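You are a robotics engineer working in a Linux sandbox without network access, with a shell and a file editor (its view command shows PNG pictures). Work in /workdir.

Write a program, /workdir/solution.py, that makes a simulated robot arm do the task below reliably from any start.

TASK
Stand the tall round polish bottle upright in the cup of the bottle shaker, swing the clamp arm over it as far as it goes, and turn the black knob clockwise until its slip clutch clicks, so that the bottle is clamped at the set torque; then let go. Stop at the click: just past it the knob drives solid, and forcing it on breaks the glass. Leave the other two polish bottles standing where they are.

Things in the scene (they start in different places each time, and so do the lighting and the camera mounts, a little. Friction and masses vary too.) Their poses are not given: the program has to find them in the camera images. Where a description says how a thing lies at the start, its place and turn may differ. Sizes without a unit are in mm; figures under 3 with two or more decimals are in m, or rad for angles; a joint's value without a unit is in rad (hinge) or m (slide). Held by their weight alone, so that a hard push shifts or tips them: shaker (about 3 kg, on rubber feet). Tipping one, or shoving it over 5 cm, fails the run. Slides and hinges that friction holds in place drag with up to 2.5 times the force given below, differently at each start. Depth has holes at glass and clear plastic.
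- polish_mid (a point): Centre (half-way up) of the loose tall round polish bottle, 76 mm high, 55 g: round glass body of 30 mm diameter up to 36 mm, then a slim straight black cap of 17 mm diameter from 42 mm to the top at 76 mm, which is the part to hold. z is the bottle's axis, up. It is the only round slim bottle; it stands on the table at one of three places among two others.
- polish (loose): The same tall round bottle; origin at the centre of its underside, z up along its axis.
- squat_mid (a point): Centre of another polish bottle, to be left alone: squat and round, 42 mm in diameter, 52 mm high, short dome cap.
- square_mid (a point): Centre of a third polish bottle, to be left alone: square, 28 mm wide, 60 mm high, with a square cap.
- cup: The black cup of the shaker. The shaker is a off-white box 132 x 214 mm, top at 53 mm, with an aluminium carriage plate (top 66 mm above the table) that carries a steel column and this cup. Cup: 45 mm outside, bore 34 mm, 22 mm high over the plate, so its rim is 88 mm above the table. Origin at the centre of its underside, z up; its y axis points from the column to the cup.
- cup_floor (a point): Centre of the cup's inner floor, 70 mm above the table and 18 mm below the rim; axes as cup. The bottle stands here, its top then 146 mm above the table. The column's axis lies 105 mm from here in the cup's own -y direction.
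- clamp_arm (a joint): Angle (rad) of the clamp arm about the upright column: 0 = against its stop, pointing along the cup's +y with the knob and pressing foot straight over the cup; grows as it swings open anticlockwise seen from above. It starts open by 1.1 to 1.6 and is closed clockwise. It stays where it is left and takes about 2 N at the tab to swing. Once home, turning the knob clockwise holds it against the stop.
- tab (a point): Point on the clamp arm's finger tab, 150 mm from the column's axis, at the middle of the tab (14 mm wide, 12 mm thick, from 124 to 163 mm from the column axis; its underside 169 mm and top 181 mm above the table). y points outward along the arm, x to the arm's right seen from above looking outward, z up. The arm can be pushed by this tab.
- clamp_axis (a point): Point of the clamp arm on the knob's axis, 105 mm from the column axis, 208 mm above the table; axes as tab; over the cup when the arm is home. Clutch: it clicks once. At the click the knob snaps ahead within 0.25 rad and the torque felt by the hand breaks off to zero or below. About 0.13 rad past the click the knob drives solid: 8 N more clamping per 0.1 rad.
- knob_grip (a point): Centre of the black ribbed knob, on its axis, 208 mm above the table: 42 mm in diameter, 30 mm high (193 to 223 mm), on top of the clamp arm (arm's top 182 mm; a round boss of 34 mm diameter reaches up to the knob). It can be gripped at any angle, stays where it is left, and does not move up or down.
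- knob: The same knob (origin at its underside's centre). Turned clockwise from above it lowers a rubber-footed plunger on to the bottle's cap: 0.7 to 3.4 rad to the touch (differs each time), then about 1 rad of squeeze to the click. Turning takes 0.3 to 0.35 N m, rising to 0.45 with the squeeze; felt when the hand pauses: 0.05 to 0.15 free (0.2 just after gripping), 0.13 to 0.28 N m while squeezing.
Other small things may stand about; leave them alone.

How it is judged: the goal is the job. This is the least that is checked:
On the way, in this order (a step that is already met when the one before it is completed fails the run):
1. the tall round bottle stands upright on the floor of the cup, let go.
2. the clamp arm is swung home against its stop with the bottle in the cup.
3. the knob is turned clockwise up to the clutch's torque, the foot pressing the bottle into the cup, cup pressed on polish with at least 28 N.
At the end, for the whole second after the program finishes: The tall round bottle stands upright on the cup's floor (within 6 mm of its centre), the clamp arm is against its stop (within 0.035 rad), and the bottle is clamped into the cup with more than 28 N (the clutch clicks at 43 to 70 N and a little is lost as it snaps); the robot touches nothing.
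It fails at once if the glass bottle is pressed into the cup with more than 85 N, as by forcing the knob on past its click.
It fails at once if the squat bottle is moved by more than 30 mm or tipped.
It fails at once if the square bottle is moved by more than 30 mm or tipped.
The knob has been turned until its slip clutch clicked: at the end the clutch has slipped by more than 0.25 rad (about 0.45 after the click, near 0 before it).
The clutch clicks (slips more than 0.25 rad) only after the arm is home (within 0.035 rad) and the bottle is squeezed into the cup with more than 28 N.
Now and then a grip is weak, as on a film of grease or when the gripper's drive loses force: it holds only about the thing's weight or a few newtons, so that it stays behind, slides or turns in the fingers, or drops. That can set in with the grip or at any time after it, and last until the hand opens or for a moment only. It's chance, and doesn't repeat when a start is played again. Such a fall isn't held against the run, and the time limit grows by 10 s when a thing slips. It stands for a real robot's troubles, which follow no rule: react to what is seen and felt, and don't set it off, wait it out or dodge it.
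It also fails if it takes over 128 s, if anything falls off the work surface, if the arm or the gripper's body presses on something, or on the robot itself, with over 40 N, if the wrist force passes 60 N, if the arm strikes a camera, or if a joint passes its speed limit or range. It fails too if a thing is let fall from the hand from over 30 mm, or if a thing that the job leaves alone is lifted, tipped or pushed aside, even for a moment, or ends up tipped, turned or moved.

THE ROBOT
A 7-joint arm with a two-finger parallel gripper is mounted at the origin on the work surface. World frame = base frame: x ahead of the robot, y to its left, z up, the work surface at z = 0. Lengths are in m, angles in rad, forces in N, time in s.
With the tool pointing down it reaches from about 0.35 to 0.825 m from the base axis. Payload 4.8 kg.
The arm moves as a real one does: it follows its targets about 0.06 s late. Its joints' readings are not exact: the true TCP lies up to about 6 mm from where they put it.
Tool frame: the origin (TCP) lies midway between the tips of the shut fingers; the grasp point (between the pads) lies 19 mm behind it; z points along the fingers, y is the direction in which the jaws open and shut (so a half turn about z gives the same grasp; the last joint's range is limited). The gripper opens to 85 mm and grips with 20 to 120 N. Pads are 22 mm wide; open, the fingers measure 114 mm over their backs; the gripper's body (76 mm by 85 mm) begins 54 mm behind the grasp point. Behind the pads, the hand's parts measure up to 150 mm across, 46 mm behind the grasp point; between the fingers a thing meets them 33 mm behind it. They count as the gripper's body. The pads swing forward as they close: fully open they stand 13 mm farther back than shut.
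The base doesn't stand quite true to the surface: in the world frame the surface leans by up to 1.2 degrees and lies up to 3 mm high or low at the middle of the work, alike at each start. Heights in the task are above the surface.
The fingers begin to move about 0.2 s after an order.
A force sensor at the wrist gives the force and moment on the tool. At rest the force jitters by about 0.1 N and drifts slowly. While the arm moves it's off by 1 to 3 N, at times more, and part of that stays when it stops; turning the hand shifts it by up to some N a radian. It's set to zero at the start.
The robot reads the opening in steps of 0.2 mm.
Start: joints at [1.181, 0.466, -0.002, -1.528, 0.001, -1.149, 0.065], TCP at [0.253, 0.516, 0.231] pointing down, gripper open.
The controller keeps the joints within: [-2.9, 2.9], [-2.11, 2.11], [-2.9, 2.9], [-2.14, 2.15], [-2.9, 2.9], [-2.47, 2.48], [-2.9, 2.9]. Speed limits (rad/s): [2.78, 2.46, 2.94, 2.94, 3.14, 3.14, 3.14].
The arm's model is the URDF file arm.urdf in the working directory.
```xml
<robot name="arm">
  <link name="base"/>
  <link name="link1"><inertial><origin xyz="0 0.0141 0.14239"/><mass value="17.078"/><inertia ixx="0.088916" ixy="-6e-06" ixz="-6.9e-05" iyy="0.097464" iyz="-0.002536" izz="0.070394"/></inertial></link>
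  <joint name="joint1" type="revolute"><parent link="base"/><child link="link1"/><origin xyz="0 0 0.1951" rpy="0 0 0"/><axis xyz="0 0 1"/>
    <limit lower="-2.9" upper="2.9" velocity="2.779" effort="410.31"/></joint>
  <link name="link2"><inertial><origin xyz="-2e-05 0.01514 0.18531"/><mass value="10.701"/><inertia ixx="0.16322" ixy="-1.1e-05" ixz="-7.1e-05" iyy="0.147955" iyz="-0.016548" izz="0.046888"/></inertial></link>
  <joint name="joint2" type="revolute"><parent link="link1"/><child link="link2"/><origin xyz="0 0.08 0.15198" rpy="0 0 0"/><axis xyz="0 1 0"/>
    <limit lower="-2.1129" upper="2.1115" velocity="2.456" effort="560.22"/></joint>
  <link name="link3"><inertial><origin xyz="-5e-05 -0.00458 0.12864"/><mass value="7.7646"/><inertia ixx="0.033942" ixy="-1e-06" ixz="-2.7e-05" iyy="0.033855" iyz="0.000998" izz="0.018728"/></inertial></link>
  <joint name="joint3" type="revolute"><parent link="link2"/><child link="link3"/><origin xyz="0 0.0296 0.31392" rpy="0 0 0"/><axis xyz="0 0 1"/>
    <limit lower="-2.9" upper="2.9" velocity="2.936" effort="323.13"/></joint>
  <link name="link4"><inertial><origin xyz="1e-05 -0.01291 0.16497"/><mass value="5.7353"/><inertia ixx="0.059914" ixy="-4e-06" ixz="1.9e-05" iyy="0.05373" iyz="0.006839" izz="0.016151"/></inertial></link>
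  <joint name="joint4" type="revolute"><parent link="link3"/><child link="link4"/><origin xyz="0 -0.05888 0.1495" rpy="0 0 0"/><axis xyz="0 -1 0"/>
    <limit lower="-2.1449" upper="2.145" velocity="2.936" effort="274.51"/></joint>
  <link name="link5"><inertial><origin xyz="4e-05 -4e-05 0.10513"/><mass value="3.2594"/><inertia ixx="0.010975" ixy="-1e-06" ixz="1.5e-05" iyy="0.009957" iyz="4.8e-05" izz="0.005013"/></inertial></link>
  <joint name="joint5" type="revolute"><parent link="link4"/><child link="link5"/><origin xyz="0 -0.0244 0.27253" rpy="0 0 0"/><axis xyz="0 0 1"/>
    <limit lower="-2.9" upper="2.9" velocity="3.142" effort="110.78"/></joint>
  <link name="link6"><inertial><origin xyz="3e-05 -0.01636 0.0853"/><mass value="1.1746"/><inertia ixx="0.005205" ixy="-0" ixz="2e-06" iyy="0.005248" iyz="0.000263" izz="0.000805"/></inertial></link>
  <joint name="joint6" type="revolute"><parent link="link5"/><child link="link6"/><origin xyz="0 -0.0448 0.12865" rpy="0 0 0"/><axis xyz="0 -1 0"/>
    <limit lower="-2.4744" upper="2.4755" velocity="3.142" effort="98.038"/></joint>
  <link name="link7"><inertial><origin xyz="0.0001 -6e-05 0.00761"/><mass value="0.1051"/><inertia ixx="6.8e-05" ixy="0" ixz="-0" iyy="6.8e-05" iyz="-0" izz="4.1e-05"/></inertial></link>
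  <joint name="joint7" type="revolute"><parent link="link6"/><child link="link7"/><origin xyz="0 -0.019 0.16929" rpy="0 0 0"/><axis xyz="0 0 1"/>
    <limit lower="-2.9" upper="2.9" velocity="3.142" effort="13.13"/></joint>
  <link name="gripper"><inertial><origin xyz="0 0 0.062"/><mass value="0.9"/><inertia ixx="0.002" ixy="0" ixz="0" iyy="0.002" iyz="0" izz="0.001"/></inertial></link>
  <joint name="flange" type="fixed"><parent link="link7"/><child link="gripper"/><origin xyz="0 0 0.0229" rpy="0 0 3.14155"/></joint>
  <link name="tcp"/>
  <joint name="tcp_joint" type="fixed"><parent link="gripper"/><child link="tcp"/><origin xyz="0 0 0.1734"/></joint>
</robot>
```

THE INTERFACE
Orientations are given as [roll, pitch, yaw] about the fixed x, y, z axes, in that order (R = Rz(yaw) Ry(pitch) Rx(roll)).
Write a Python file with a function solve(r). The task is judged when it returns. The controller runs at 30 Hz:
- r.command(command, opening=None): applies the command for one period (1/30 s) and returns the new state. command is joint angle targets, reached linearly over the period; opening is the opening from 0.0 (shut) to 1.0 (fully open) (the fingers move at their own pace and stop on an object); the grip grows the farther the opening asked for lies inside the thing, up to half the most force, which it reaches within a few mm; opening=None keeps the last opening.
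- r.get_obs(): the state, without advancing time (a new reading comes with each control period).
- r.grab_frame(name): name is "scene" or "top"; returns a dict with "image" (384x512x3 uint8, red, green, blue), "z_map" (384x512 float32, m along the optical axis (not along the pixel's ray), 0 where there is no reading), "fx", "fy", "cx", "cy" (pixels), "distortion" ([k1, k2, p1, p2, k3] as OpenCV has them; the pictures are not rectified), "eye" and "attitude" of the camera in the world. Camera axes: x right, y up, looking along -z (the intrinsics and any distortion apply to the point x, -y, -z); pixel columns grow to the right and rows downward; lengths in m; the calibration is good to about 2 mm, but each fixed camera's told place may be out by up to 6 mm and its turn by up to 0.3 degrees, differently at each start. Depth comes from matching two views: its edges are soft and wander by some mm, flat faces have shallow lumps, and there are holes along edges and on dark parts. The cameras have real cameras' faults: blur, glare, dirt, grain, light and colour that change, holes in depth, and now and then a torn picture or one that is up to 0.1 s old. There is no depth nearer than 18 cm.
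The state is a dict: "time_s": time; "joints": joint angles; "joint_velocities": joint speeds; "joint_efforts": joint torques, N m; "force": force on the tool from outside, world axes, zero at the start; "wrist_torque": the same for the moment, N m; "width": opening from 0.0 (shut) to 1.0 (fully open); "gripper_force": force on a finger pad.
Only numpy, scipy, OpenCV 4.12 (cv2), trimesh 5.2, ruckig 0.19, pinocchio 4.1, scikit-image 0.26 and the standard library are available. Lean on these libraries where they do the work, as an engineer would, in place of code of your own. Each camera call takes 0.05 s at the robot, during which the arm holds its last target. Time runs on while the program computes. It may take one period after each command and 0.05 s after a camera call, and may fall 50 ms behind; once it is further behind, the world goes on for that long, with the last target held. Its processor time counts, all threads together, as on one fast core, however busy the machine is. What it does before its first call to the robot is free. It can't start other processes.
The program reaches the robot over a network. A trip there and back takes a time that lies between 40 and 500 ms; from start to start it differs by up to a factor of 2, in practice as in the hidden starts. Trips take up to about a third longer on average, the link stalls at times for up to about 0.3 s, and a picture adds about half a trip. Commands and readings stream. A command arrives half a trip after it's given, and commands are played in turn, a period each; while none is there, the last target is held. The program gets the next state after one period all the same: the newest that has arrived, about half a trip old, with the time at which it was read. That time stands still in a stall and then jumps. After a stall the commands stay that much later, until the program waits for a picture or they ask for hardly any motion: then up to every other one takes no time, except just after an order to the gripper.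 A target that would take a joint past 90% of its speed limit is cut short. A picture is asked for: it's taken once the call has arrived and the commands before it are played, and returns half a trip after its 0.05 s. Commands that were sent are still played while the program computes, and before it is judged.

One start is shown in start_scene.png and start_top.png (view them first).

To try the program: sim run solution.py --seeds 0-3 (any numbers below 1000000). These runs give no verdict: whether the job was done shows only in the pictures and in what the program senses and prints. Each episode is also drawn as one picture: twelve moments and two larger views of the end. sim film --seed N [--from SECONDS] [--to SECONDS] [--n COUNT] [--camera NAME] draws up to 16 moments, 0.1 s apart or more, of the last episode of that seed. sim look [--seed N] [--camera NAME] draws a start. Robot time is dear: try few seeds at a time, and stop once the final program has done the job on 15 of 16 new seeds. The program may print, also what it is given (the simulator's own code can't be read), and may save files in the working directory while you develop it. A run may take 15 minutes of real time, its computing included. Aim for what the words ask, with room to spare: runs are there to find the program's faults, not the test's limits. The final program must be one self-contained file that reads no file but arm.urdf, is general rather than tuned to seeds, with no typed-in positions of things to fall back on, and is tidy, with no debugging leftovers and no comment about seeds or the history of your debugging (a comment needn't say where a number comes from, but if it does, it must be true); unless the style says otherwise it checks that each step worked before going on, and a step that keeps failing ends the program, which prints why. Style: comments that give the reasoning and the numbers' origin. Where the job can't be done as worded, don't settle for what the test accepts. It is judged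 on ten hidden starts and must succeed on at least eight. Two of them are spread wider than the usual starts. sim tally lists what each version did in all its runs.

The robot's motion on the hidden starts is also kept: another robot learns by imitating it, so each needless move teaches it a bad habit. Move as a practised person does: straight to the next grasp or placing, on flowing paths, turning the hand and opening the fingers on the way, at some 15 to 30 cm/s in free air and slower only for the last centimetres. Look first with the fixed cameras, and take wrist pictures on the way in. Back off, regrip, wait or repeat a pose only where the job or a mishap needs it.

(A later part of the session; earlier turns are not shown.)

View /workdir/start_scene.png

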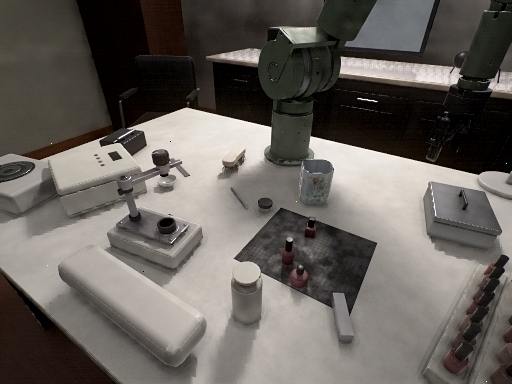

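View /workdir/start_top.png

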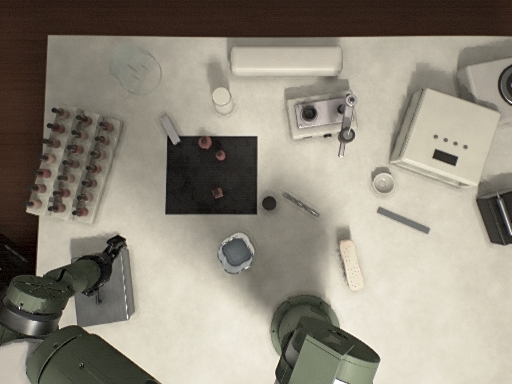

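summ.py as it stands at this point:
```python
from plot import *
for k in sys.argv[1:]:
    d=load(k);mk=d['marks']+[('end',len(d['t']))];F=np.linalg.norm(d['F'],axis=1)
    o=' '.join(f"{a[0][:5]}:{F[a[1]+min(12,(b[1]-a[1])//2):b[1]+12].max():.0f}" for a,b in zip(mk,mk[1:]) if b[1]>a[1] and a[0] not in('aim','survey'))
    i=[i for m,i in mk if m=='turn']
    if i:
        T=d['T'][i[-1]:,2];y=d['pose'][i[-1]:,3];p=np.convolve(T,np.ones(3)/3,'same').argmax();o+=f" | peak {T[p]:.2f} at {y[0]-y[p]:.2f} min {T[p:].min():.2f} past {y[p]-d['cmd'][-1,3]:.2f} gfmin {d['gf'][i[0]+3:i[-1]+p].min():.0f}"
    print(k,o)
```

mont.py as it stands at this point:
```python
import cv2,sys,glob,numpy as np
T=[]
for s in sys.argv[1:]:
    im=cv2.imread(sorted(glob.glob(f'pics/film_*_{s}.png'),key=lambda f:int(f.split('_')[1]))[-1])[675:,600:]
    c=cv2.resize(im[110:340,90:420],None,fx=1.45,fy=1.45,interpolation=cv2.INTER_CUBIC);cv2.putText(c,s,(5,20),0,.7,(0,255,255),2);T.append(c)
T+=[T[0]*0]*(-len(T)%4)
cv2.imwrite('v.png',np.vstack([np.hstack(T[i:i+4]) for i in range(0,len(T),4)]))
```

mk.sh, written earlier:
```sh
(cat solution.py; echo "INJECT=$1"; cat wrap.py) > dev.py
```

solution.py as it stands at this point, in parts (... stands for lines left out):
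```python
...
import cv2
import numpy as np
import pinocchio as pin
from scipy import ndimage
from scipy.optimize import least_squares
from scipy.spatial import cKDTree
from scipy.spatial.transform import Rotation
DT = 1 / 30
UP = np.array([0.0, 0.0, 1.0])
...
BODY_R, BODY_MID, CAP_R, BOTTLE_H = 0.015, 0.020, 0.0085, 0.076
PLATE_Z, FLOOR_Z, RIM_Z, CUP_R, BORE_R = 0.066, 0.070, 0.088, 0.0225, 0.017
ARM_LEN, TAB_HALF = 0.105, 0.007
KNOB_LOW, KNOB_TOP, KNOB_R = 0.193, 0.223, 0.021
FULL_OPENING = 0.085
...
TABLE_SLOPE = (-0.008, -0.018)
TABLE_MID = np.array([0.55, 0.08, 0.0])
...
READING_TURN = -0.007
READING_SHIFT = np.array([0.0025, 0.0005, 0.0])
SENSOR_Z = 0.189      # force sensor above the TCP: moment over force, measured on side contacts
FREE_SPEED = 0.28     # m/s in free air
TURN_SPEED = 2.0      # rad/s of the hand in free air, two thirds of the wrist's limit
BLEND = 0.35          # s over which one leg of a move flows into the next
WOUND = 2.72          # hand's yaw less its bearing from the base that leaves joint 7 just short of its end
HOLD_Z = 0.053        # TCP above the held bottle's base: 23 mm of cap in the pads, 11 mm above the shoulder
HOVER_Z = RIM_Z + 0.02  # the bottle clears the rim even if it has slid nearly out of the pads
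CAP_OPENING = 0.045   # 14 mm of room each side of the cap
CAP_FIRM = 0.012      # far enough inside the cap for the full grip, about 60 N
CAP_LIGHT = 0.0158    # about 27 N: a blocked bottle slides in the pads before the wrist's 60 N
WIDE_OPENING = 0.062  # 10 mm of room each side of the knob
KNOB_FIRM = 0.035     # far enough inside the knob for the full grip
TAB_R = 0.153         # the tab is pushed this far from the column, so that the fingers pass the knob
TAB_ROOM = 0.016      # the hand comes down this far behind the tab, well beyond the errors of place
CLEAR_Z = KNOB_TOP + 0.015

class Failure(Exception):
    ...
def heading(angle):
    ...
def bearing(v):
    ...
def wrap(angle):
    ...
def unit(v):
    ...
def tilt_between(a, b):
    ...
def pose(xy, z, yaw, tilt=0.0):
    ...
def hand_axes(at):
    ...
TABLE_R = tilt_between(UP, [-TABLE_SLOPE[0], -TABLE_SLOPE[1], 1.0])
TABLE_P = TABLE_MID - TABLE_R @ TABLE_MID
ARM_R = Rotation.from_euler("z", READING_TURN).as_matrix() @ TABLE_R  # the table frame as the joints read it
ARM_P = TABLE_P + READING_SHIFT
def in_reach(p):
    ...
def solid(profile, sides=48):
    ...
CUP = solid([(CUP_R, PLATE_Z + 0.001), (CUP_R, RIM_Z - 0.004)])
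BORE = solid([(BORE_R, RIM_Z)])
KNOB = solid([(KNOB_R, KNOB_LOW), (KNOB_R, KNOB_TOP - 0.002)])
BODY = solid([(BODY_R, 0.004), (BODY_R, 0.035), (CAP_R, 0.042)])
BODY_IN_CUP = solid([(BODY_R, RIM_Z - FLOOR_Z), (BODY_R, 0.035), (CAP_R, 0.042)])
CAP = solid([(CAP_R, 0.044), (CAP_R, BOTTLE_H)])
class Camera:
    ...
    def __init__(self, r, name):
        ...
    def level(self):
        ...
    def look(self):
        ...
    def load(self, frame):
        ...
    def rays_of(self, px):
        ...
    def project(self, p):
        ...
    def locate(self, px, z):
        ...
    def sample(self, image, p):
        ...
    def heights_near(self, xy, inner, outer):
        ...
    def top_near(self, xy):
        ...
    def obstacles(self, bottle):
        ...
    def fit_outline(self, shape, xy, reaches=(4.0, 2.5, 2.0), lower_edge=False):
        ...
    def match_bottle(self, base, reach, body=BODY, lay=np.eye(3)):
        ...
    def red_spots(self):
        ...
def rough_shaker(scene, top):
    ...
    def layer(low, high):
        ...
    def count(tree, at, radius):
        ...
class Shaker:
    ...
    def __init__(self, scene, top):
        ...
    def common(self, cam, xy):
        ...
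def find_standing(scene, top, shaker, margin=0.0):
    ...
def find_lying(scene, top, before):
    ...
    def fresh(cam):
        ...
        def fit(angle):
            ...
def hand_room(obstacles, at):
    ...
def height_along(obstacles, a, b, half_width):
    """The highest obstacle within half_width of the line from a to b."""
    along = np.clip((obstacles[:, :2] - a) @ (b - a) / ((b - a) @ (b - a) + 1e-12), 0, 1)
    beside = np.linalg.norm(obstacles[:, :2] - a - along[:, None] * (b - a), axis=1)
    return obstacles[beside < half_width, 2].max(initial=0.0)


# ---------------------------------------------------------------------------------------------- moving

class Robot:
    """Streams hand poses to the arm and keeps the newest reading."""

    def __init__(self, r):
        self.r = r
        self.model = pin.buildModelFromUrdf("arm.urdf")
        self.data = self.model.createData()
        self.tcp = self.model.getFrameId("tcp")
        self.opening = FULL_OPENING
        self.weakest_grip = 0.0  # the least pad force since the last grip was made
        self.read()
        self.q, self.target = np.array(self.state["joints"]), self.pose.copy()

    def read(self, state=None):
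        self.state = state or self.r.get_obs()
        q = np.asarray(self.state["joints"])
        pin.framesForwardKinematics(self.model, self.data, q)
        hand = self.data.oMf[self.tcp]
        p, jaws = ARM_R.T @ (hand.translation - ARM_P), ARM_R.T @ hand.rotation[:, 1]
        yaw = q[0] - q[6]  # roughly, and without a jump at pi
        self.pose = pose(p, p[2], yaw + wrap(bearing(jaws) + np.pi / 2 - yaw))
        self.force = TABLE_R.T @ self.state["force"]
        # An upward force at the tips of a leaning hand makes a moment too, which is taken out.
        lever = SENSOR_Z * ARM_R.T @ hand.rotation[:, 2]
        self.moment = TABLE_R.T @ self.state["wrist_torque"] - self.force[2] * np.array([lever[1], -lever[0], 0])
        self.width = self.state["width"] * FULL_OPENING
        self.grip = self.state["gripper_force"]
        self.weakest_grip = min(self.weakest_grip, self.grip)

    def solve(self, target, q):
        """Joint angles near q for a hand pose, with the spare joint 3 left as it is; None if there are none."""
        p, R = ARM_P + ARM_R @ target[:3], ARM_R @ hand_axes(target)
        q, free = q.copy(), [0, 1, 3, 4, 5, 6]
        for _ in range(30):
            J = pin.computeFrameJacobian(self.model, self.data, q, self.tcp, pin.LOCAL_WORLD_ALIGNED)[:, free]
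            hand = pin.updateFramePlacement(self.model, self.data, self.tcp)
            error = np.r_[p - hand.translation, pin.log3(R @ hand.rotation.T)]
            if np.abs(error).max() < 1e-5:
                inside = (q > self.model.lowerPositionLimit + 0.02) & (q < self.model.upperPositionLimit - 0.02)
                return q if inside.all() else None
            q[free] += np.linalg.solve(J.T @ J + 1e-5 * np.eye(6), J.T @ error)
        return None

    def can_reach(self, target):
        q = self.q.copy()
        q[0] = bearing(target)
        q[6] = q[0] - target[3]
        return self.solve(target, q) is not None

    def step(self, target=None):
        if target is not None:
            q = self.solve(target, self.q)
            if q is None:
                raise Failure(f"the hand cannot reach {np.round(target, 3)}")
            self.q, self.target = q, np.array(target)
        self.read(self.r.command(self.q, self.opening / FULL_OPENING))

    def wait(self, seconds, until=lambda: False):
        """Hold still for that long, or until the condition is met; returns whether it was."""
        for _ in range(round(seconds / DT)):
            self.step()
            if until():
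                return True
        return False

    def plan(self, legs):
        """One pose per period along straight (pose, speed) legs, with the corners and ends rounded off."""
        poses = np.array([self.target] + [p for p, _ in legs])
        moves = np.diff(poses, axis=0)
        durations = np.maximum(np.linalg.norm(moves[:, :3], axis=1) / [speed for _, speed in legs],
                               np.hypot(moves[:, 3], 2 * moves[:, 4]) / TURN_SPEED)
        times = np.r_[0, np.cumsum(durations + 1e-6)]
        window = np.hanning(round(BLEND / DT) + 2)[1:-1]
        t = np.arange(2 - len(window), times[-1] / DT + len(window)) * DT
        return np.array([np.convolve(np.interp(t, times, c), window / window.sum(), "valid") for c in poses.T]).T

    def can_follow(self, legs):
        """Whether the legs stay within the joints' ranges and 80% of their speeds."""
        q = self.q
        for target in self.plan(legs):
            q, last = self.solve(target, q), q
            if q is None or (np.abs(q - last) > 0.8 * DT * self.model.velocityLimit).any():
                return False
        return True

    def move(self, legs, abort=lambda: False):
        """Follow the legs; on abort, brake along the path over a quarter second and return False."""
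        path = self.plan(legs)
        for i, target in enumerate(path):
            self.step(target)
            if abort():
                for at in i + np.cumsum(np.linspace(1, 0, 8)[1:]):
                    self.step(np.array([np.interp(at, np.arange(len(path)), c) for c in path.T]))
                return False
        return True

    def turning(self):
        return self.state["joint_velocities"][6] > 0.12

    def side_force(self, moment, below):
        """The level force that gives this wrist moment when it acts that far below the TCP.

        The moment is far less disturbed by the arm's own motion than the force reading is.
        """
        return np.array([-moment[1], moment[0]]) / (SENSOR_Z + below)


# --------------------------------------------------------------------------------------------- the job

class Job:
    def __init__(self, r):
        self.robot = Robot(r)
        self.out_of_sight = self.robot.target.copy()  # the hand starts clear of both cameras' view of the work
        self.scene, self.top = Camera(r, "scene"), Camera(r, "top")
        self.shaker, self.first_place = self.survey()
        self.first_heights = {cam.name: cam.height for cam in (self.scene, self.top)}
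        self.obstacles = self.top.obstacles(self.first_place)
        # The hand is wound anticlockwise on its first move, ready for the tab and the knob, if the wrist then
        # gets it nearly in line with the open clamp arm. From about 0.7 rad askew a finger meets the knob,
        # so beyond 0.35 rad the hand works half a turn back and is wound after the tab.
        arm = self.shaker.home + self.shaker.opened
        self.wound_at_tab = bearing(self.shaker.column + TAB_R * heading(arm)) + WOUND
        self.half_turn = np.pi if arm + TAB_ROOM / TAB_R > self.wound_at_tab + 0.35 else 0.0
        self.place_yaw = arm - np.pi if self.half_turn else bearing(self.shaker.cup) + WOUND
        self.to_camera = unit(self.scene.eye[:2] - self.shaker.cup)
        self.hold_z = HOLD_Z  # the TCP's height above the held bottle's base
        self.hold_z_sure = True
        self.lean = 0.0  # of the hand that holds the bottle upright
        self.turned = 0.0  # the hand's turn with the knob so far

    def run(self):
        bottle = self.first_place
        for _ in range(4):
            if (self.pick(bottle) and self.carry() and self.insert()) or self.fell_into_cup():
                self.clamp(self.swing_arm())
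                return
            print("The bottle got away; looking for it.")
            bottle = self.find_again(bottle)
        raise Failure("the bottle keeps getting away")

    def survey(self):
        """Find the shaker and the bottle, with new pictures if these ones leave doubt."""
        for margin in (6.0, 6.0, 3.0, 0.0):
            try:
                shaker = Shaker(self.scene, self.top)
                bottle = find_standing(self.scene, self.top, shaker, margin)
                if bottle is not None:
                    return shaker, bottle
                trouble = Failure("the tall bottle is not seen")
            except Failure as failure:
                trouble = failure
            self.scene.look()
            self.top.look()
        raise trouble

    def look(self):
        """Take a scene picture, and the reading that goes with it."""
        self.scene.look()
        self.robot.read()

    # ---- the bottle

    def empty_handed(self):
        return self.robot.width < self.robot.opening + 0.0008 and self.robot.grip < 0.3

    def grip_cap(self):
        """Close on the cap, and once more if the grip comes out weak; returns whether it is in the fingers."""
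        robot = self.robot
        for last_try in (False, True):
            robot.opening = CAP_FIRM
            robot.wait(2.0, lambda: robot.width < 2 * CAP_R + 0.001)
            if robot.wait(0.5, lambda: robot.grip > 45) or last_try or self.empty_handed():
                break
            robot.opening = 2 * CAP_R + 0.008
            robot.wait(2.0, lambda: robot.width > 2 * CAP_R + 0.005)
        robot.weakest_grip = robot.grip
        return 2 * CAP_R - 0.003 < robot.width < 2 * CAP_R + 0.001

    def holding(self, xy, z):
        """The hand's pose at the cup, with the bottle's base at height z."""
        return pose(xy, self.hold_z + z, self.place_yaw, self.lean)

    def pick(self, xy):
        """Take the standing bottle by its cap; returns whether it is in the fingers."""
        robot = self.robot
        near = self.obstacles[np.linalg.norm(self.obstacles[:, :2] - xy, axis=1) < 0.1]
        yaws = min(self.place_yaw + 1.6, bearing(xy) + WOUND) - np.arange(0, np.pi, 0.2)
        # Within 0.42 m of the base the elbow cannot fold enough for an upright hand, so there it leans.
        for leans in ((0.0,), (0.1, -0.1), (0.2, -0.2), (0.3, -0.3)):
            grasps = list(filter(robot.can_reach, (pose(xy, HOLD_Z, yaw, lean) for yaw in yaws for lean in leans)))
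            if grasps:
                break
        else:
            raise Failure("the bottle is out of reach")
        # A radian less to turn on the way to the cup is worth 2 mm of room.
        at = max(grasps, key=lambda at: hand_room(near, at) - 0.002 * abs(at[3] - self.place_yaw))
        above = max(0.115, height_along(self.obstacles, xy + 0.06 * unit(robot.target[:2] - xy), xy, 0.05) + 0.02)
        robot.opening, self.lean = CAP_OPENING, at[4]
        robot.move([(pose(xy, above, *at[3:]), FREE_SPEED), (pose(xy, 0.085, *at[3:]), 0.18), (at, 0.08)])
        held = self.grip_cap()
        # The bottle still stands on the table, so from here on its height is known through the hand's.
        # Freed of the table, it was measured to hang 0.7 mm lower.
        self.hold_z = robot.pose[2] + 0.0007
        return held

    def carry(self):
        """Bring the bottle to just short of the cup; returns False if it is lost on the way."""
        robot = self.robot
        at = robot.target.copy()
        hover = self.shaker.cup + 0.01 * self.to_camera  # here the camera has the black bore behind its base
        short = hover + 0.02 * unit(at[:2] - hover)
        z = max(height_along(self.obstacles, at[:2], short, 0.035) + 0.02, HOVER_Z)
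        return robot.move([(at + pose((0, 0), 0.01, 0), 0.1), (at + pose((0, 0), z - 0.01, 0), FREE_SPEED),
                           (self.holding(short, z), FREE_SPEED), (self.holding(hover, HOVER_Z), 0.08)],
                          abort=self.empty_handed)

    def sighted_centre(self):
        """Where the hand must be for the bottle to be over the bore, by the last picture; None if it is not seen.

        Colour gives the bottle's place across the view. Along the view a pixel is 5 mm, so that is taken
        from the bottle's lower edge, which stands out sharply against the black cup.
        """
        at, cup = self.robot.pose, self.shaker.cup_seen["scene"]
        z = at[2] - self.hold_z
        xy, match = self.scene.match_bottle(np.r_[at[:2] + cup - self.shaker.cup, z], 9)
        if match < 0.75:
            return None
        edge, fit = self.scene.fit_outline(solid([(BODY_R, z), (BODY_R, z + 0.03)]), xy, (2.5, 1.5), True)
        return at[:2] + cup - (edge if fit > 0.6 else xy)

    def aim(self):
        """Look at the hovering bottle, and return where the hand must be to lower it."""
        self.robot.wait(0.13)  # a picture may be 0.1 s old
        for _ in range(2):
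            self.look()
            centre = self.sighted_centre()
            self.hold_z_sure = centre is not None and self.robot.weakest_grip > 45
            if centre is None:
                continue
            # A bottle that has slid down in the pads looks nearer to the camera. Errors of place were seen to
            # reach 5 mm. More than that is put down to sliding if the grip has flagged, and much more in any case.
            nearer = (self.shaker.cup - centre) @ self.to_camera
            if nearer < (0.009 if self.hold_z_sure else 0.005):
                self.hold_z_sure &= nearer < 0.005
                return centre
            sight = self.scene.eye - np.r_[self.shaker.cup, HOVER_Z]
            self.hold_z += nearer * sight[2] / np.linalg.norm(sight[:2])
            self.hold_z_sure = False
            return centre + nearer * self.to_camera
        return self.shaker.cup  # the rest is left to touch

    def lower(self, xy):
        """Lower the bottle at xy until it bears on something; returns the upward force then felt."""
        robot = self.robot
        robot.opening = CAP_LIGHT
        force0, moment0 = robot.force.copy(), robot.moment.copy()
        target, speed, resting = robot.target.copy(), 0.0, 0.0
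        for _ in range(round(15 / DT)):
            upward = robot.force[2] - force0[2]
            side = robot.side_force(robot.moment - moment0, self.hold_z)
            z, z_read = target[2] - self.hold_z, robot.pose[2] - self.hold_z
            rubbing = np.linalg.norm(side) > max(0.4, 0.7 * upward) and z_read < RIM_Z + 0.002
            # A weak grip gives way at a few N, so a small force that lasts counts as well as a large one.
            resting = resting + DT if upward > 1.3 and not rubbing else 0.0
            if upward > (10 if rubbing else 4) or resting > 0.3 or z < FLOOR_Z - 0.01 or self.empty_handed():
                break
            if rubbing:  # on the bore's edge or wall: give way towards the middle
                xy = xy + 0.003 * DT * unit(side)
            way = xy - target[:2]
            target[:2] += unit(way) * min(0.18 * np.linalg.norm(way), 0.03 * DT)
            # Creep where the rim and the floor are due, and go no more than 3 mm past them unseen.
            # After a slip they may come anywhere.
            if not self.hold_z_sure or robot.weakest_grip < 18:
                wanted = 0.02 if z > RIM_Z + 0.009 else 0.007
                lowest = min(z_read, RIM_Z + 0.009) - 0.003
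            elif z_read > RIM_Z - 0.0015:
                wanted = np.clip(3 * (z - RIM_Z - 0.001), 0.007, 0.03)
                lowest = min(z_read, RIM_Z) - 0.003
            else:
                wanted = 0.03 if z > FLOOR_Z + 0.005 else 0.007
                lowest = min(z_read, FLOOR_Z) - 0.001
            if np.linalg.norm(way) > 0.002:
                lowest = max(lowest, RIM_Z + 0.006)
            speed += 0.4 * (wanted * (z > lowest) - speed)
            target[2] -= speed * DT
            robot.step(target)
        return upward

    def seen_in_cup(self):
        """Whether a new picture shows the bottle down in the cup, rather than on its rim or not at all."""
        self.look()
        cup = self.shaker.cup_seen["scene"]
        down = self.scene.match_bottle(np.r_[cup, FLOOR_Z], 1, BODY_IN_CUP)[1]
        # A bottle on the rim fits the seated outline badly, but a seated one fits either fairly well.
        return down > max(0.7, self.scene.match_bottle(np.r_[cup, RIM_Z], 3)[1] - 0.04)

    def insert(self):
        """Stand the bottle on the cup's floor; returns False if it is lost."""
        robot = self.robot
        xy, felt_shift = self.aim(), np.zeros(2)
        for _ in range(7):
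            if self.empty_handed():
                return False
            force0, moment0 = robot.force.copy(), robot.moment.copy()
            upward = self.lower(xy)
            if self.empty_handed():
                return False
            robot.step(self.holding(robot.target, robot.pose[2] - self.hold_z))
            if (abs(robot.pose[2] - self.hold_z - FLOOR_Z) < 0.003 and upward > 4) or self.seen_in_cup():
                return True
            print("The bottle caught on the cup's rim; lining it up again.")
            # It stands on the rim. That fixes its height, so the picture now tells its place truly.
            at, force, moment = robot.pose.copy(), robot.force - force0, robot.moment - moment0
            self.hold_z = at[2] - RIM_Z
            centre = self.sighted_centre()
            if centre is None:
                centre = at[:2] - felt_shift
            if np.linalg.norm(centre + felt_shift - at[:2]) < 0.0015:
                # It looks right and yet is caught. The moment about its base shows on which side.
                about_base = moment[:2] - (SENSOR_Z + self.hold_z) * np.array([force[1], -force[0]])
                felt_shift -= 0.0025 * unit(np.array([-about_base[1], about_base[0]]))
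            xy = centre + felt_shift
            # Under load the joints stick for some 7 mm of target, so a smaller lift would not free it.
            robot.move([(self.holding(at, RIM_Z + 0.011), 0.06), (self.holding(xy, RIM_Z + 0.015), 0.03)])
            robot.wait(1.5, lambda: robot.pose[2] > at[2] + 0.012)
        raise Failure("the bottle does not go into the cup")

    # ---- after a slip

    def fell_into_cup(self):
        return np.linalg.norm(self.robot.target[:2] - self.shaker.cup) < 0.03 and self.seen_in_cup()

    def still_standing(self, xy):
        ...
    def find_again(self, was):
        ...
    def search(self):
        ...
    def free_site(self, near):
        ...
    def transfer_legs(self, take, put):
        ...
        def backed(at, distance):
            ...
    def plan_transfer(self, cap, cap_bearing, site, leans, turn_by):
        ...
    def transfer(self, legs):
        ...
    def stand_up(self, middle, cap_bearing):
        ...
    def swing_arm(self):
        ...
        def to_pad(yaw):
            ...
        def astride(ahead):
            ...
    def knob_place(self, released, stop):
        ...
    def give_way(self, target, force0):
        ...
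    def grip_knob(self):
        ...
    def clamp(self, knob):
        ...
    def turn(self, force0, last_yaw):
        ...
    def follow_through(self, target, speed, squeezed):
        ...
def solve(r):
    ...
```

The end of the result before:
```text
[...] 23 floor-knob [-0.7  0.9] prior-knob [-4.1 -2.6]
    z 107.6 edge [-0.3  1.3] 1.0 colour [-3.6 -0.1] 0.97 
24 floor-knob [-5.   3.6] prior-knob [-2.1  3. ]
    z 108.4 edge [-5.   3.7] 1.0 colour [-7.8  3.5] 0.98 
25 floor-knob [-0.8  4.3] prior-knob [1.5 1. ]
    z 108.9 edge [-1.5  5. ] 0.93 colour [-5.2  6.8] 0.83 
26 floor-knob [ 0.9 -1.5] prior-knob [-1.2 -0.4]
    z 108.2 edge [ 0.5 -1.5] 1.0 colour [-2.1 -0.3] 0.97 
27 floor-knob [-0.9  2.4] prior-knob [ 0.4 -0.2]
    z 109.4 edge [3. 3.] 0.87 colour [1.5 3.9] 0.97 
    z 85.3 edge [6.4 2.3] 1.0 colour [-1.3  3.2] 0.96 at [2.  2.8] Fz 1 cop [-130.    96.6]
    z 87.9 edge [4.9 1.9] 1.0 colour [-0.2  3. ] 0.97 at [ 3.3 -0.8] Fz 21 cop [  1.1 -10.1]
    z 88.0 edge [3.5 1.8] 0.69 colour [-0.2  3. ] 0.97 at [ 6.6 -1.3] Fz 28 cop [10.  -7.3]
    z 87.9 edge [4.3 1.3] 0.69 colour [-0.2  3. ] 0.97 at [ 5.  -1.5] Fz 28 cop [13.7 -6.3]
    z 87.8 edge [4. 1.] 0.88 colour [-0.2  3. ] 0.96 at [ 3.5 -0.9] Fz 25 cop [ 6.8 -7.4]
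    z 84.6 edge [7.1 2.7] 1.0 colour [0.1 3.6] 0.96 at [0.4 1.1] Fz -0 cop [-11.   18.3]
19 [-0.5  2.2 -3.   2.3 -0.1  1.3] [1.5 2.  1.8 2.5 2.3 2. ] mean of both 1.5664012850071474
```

```bash
cd /workdir && cp solution.py v11.py && cat > e.py <<'E'
exec(open('ed.py').read())
rep("CAP_LIGHT = 0.0158    # about 27 N: a blocked bottle slides in the pads before the wrist's 60 N",
    "CAP_LIGHT = 0.016     # about 20 N: a blocked bottle slides in the pads well before the wrist's 60 N")
rep('''    def lower(self, xy):
        """Lower the bottle at xy until it bears on something; returns the upward force then felt."""
        robot = self.robot
        robot.opening = CAP_LIGHT
        force0, moment0 = robot.force.copy(), robot.moment.copy()
''','''    def lower(self, xy, force0, moment0):
        """Lower the bottle at xy until it bears on something; returns the upward force then felt above force0."""
        robot = self.robot
        robot.opening = CAP_LIGHT
''')
rep('''            # After a slip they may come anywhere.
            if not self.hold_z_sure or robot.weakest_grip < 18:
                wanted = 0.02 if z > RIM_Z + 0.009 else 0.007
                lowest = min(z_read, RIM_Z + 0.009) - 0.003
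''','''            # After a slip or a knock they may come anywhere.
            if not self.hold_z_sure or robot.weakest_grip < 13:
                wanted = 0.02 if z > RIM_Z + 0.009 else 0.007
                lowest = min(z_read, RIM_Z + 0.009) - 0.0025
''')
between('''    def insert(self):''','''    # ---- after a slip''','''    def off_the_rim(self, force, moment, first):
        """Where to try next, for a bottle that stands on the rim with this force and moment on the hand."""
        robot = self.robot
        self.hold_z = robot.pose[2] - RIM_Z  # its height is now known, so the picture tells its place again
        # The picture was seen to be up to 4 mm out here, and errs alike each time. So it decides only at a
        # first wide miss, or when the push is too light for the moment to mean much.
        centre, firm = self.sighted_centre(), force[2] > 8
        if centre is not None and (first or not firm):
            if np.linalg.norm(centre - robot.pose[:2]) > (0.004 if firm else 0.0015):
                return centre
        # The moment about the base shows which side is caught. With 2 mm of play, 3 mm mends a miss of up to 5.
        about_base = moment[:2] - (SENSOR_Z + self.hold_z) * np.array([force[1], -force[0]])
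        return robot.target[:2] - 0.003 * unit(np.array([-about_base[1], about_base[0]]))

    def insert(self):
        """Stand the bottle on the cup's floor; returns False if it is lost."""
        robot = self.robot
        xy = self.aim()
        force0, moment0 = robot.force, robot.moment
        for attempt in range(9):
            upward = self.lower(xy, force0, moment0)
            if self.empty_handed():
                return False
            touched = robot.pose[2]
            robot.step(self.holding(robot.target, touched - self.hold_z))
            if (abs(touched - self.hold_z - FLOOR_Z) < 0.003 and upward > 4) or self.seen_in_cup():
                return True
            at, force = robot.pose, robot.force - force0
            self.hold_z_sure = False
            if at[2] < touched - 0.001 and force[2] < min(upward / 2, 2.5):
                xy = robot.target[:2]  # it only grazed the rim, and has gone on into the bore
                continue
            print("The bottle caught on the cup's rim; lining it up again.")
            xy = self.off_the_rim(force, robot.moment - moment0, attempt == 0)
            # Under load the joints stick for some 7 mm of target, so a smaller lift would not free it.
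            robot.move([(self.holding(at, RIM_Z + 0.011), 0.06), (self.holding(xy, RIM_Z + 0.015), 0.03)])
            robot.wait(1.5, lambda: robot.pose[2] > at[2] + 0.012)
            force0, moment0 = robot.force, robot.moment
        raise Failure("the bottle does not go into the cup")

''')
save()
E
python e.py; sh mk.sh None; cat >> dev.py <<'E'
_aim=Job.aim
def aim(s):
    xy=_aim(s); c=s.shaker.cup
    if c[1]>-.12:
        a=c[0]*1000; d=(.0035 if c[1]>0 else .0045)*heading(a); print('offset',d); xy=xy+d
    return xy
Job.aim=aim
E
sim run dev.py --seeds 205,7,203 | grep -v picture; python summ.py 28 29 30
```

```text
seed 205: ran (30.87 s, 0.07 s of it while the program computed)
  peaks (forces smoothed over 0.04 s; joint_speed as a share of its limit): {'wrist_N': 18.98, 'joint_speed': 0.64}
  printed:
    survey 0.0 [0.4855 0.2676] pose [244.9 512.9 236. ] hold 0.0 w 85.0 0.0
     cup [ 0.6939 -0.1324] [-0.008   0.0058] 1.38 1.32
    aim 5.7 [ 0.692  -0.1304] pose [ 698.5 -122.6  162.8] hold 52.9 w 15.0 58.5
    lower 8.6 5.159841505657019 pose [ 692.2 -130.5  123.4] hold 52.9 w 16.0 21.8
    swing_arm 14.5 [ 0.6954 -0.132 ] pose [726.8 -89.9 162.9] hold 52.9 w 62.0 3.2
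    follow_through 26.6 clicked pose [ 693.6 -132.1  193.1] hold 52.9 w 39.5 62.5
    turn 26.6 True pose [ 693.6 -132.1  193.1] hold 52.9 w 39.5 62.5
    Done: the bottle is clamped; the clutch clicked after 3.6 rad.
    log 28
seed 7: ran (29.76 s)
  peaks (forces smoothed over 0.04 s; joint_speed as a share of its limit): {'wrist_N': 37.49, 'joint_speed': 0.66}
  printed:
    survey 0.0 [0.4718 0.1764] pose [244.8 512.9 236. ] hold 0.0 w 85.0 0.0
     cup [ 0.6761 -0.0379] [-0.0032 -0.0012] 1.41 1.24
    offset [-0.0037 -0.0026]
    aim 5.3 [ 0.6721 -0.0393] pose [681.  -28.8 162.5] hold 53.0 w 15.0 58.5
    lower 7.1 15.029838538048763 pose [673.  -39.4 141.2] hold 53.0 w 16.2 22.4
    seen_in_cup 7.1 False pose [673.8 -39.3 140.7] hold 53.0 w 16.2 24.3
    The bottle caught on the cup's rim; lining it up again.
    lower 13.3 7.6909383507957765 pose [676.9 -35.6 123.3] hold 52.7 w 16.2 21.5
    swing_arm 19.8 [ 0.683  -0.0387] pose [713.3   3.7 163. ] hold 52.7 w 62.0 3.1
    follow_through 25.3 clicked pose [681.4 -39.2 193.8] hold 52.7 w 39.5 61.8
    turn 25.3 True pose [681.4 -39.2 193.8] hold 52.7 w 39.5 61.8
    Done: the bottle is clamped; the clutch clicked after 1.6 rad.
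    log 29
seed 203: ran (32.62 s, 0.09 s of it while the program computed)
  peaks (forces smoothed over 0.04 s; joint_speed as a share of its limit): {'wrist_N': 37.41, 'joint_speed': 0.68}
  printed:
    survey 0.0 [0.4181 0.377 ] pose [244.9 512.9 236. ] hold 0.0 w 85.0 0.0
     cup [ 0.6244 -0.0882] [-0.0055  0.0064] 1.41 1.25
    offset [-0.0031  0.0032]
    aim 5.3 [ 0.6163 -0.0852] pose [630.1 -78.6 161.7] hold 52.8 w 15.0 58.5
    lower 7.0 9.75782896984994 pose [616.9 -85.4 141. ] hold 52.8 w 16.0 22.1
    seen_in_cup 7.0 False pose [618.  -85.8 140.2] hold 52.8 w 16.2 24.0
    The bottle caught on the cup's rim; lining it up again.
    lower 10.2 5.853652326825332 pose [618.4 -87.7 140.7] hold 52.2 w 16.2 21.6
    seen_in_cup 10.3 False pose [619.5 -87.8 140.1] hold 52.2 w 16.2 22.8
    The bottle caught on the cup's rim; lining it up again.
    lower 16.4 8.704294402168895 pose [620.8 -89.3 122.9] hold 52.1 w 16.2 21.8
    swing_arm 21.8 [ 0.6237 -0.0911] pose [654.5 -44.5 163. ] hold 52.1 w 62.0 2.9
    follow_through 27.5 clicked pose [623.  -90.2 194.5] hold 52.1 w 39.5 61.0
    turn 27.5 True pose [623.  -90.2 194.5] hold 52.1 w 39.5 61.0
    Done: the bottle is clamped; the clutch clicked after 1.6 rad.
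    log 30
3 run
28 pick:6 carry:5 lower:16 swing:16 clamp:17 grip_:9 turn:19 follo:19 | peak 0.44 at 3.49 min -0.26 past 0.27 gfmin 61
29 pick:19 carry:5 lower:36 seen_:39 lower:23 swing:22 clamp:16 grip_:9 turn:10 follo:4 | peak 0.46 at 1.51 min -0.25 past 0.27 gfmin 61
30 pick:18 carry:4 lower:31 seen_:37 lower:17 seen_:21 lower:26 swing:25 clamp:13 grip_:10 turn:16 follo:7 | peak 0.48 at 1.54 min -0.25 past 0.27 gfmin 60
```

```bash
cd /workdir && awk 'length>120' solution.py; sim run solution.py --seeds 300-307 | grep -v picture; python mont.py 300 301 302 303 304 305 306 307
```

View /workdir/v.png

```text
seed 300: ran (23.85 s, 0.08 s of it while the program computed)
  peaks (forces smoothed over 0.04 s; joint_speed as a share of its limit): {'wrist_N': 17.43, 'joint_speed': 0.66}
  printed:
    Done: the bottle is clamped; the clutch clicked after 1.7 rad.
seed 301: ran (34.11 s, 0.07 s of it while the program computed)
  peaks (forces smoothed over 0.04 s; joint_speed as a share of its limit): {'wrist_N': 29.97, 'joint_speed': 0.65}
  printed:
    The bottle caught on the cup's rim; lining it up again.
    Done: the bottle is clamped; the clutch clicked after 2.0 rad.
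seed 302: ran (33.89 s, 0.08 s of it while the program computed)
  peaks (forces smoothed over 0.04 s; joint_speed as a share of its limit): {'wrist_N': 33.7, 'joint_speed': 0.64}
  printed:
    The bottle got away; looking for it.
    Done: the bottle is clamped; the clutch clicked after 3.3 rad.
seed 303: ran (30.07 s, 0.12 s of it while the program computed)
  peaks (forces smoothed over 0.04 s; joint_speed as a share of its limit): {'wrist_N': 35.68, 'joint_speed': 0.64}
  printed:
    Done: the bottle is clamped; the clutch clicked after 3.7 rad.
seed 304: ran (27.17 s, 0.05 s of it while the program computed)
  peaks (forces smoothed over 0.04 s; joint_speed as a share of its limit): {'wrist_N': 34.15, 'joint_speed': 0.65}
  printed:
    Done: the bottle is clamped; the clutch clicked after 1.8 rad.
seed 305: ran (27.0 s, 0.14 s of it while the program computed)
  peaks (forces smoothed over 0.04 s; joint_speed as a share of its limit): {'wrist_N': 19.42, 'joint_speed': 0.64}
  printed:
    Done: the bottle is clamped; the clutch clicked after 2.3 rad.
seed 306: ran (28.21 s, 0.1 s of it while the program computed)
  peaks (forces smoothed over 0.04 s; joint_speed as a share of its limit): {'wrist_N': 32.97, 'joint_speed': 0.65}
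  printed:
    Done: the bottle is clamped; the clutch clicked after 1.6 rad.
seed 307: ran (30.61 s, 0.08 s of it while the program computed)
  peaks (forces smoothed over 0.04 s; joint_speed as a share of its limit): {'wrist_N': 14.78, 'joint_speed': 0.64}
  printed:
    Done: the bottle is clamped; the clutch clicked after 3.6 rad.
8 run
```

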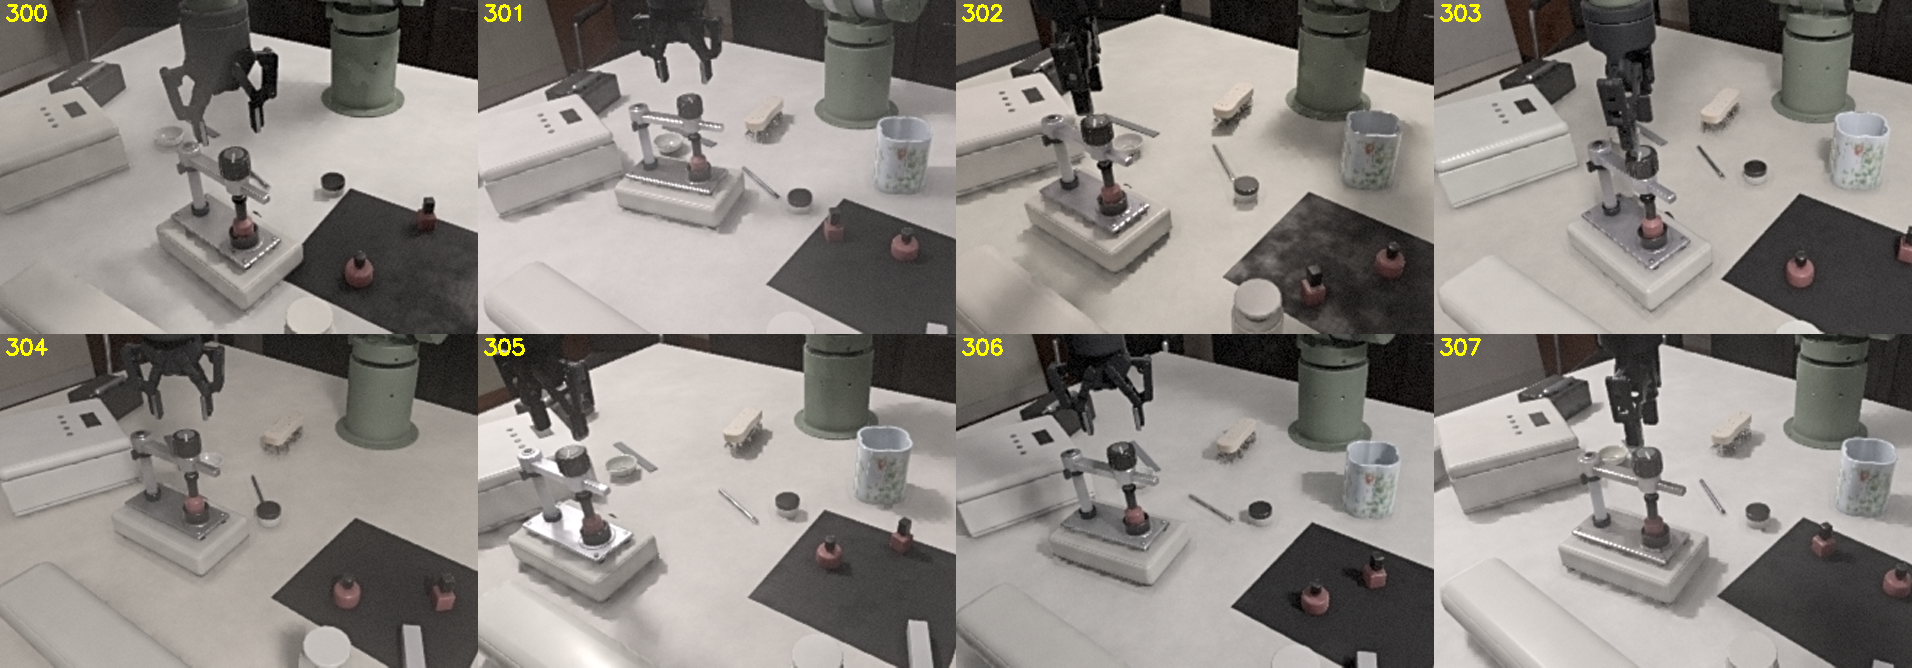

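```bash
cd /workdir && sim run solution.py --seeds 308-315 | grep -v picture; python mont.py 308 309 310 311 312 313 314 315; sim tally | tail -6
```

View /workdir/v.png

```text
seed 308: ran (28.86 s, 0.07 s of it while the program computed)
  peaks (forces smoothed over 0.04 s; joint_speed as a share of its limit): {'wrist_N': 28.63, 'joint_speed': 0.67}
  printed:
    Done: the bottle is clamped; the clutch clicked after 3.7 rad.
seed 309: ran (26.87 s, 0.06 s of it while the program computed)
  peaks (forces smoothed over 0.04 s; joint_speed as a share of its limit): {'wrist_N': 24.5, 'joint_speed': 0.67}
  printed:
    Done: the bottle is clamped; the clutch clicked after 2.3 rad.
seed 310: ran (31.17 s, 0.07 s of it while the program computed)
  peaks (forces smoothed over 0.04 s; joint_speed as a share of its limit): {'wrist_N': 30.98, 'joint_speed': 0.64}
  printed:
    Done: the bottle is clamped; the clutch clicked after 3.3 rad.
seed 311: ran (24.32 s, 0.07 s of it while the program computed)
  peaks (forces smoothed over 0.04 s; joint_speed as a share of its limit): {'wrist_N': 23.74, 'joint_speed': 0.67}
  printed:
    Done: the bottle is clamped; the clutch clicked after 1.8 rad.
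seed 312: ran (33.23 s, 0.06 s of it while the program computed)
  peaks (forces smoothed over 0.04 s; joint_speed as a share of its limit): {'wrist_N': 24.8, 'joint_speed': 0.66}
  printed:
    The bottle got away; looking for it.
    Done: the bottle is clamped; the clutch clicked after 3.3 rad.
seed 313: ran (27.41 s)
  peaks (forces smoothed over 0.04 s; joint_speed as a share of its limit): {'wrist_N': 25.93, 'joint_speed': 0.67}
  printed:
    Done: the bottle is clamped; the clutch clicked after 3.1 rad.
seed 314: ran (31.47 s, 0.14 s of it while the program computed)
  peaks (forces smoothed over 0.04 s; joint_speed as a share of its limit): {'wrist_N': 21.53, 'joint_speed': 0.65}
  printed:
    Done: the bottle is clamped; the clutch clicked after 3.2 rad.
seed 315: ran (29.53 s, 0.1 s of it while the program computed)
  peaks (forces smoothed over 0.04 s; joint_speed as a share of its limit): {'wrist_N': 39.02, 'joint_speed': 0.64}
  printed:
    Done: the bottle is clamped; the clutch clicked after 2.0 rad.
8 run
version 9, dev.py: 2 runs, on seeds 20-21; peak wrist force 30 N, highest fall 0 mm, largest shift of a thing to be left alone 0 mm
version 10, solution.py: 8 runs, on seeds 100-107; peak wrist force 61 N, highest fall 0 mm, largest shift of a thing to be left alone 0 mm
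version 11, dev.py: 6 runs, on seeds 100,103,106,203-205; peak wrist force 56 N, highest fall 0 mm, largest shift of a thing to be left alone 0 mm
version 12, solution.py: 8 runs, on seeds 200-207; peak wrist force 45 N, highest fall 0 mm, largest shift of a thing to be left alone 0 mm
version 13, dev.py: 3 runs, on seeds 7,203,205; peak wrist force 38 N, highest fall 0 mm, largest shift of a thing to be left alone 0 mm
version 14, solution.py as it stands: 16 runs, on seeds 300-315; peak wrist force 39 N, highest fall 0 mm, largest shift of a thing to be left alone 0 mm
```

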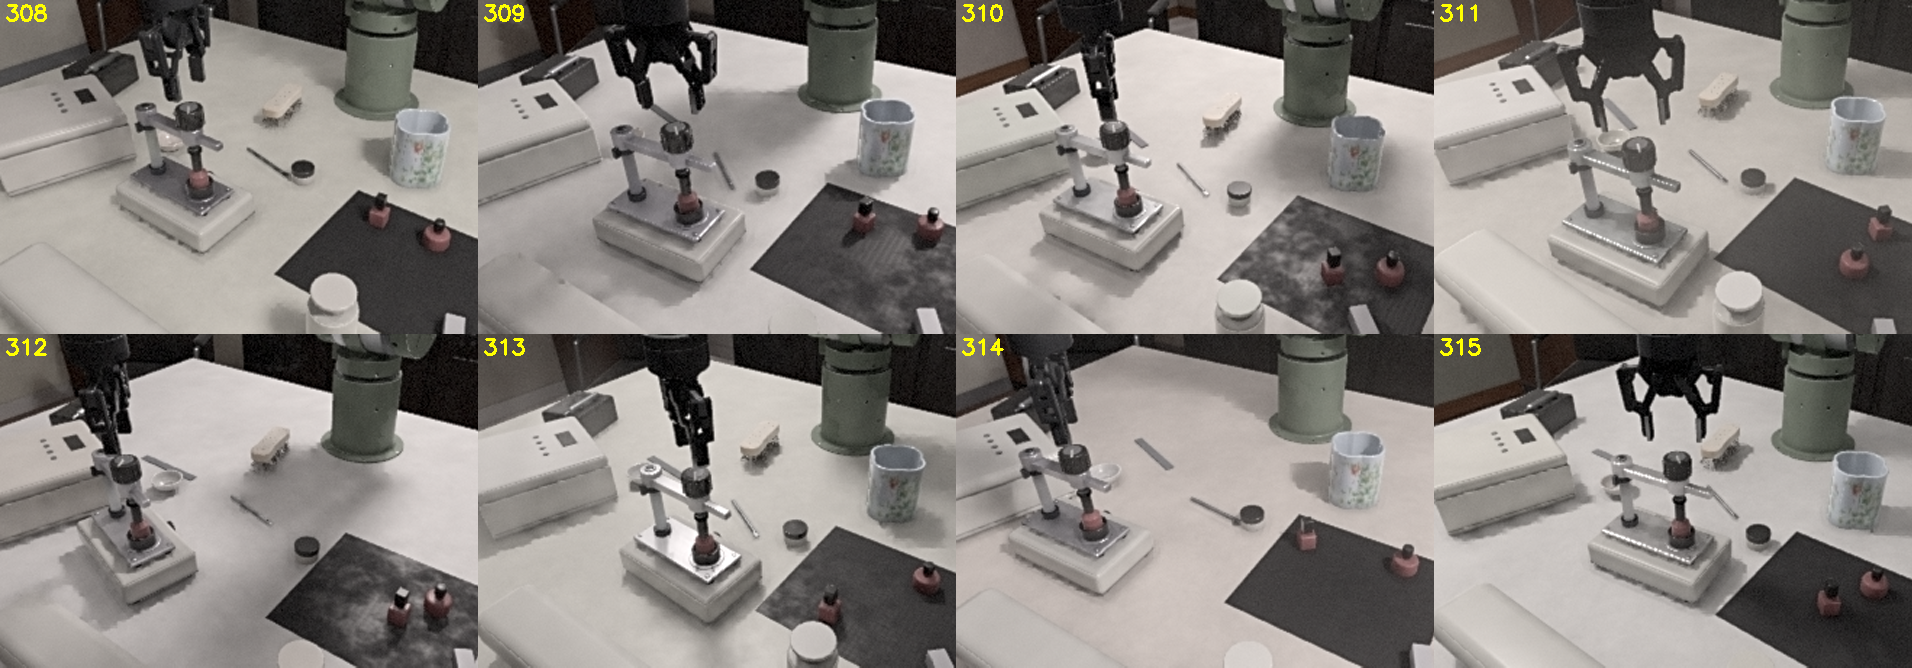

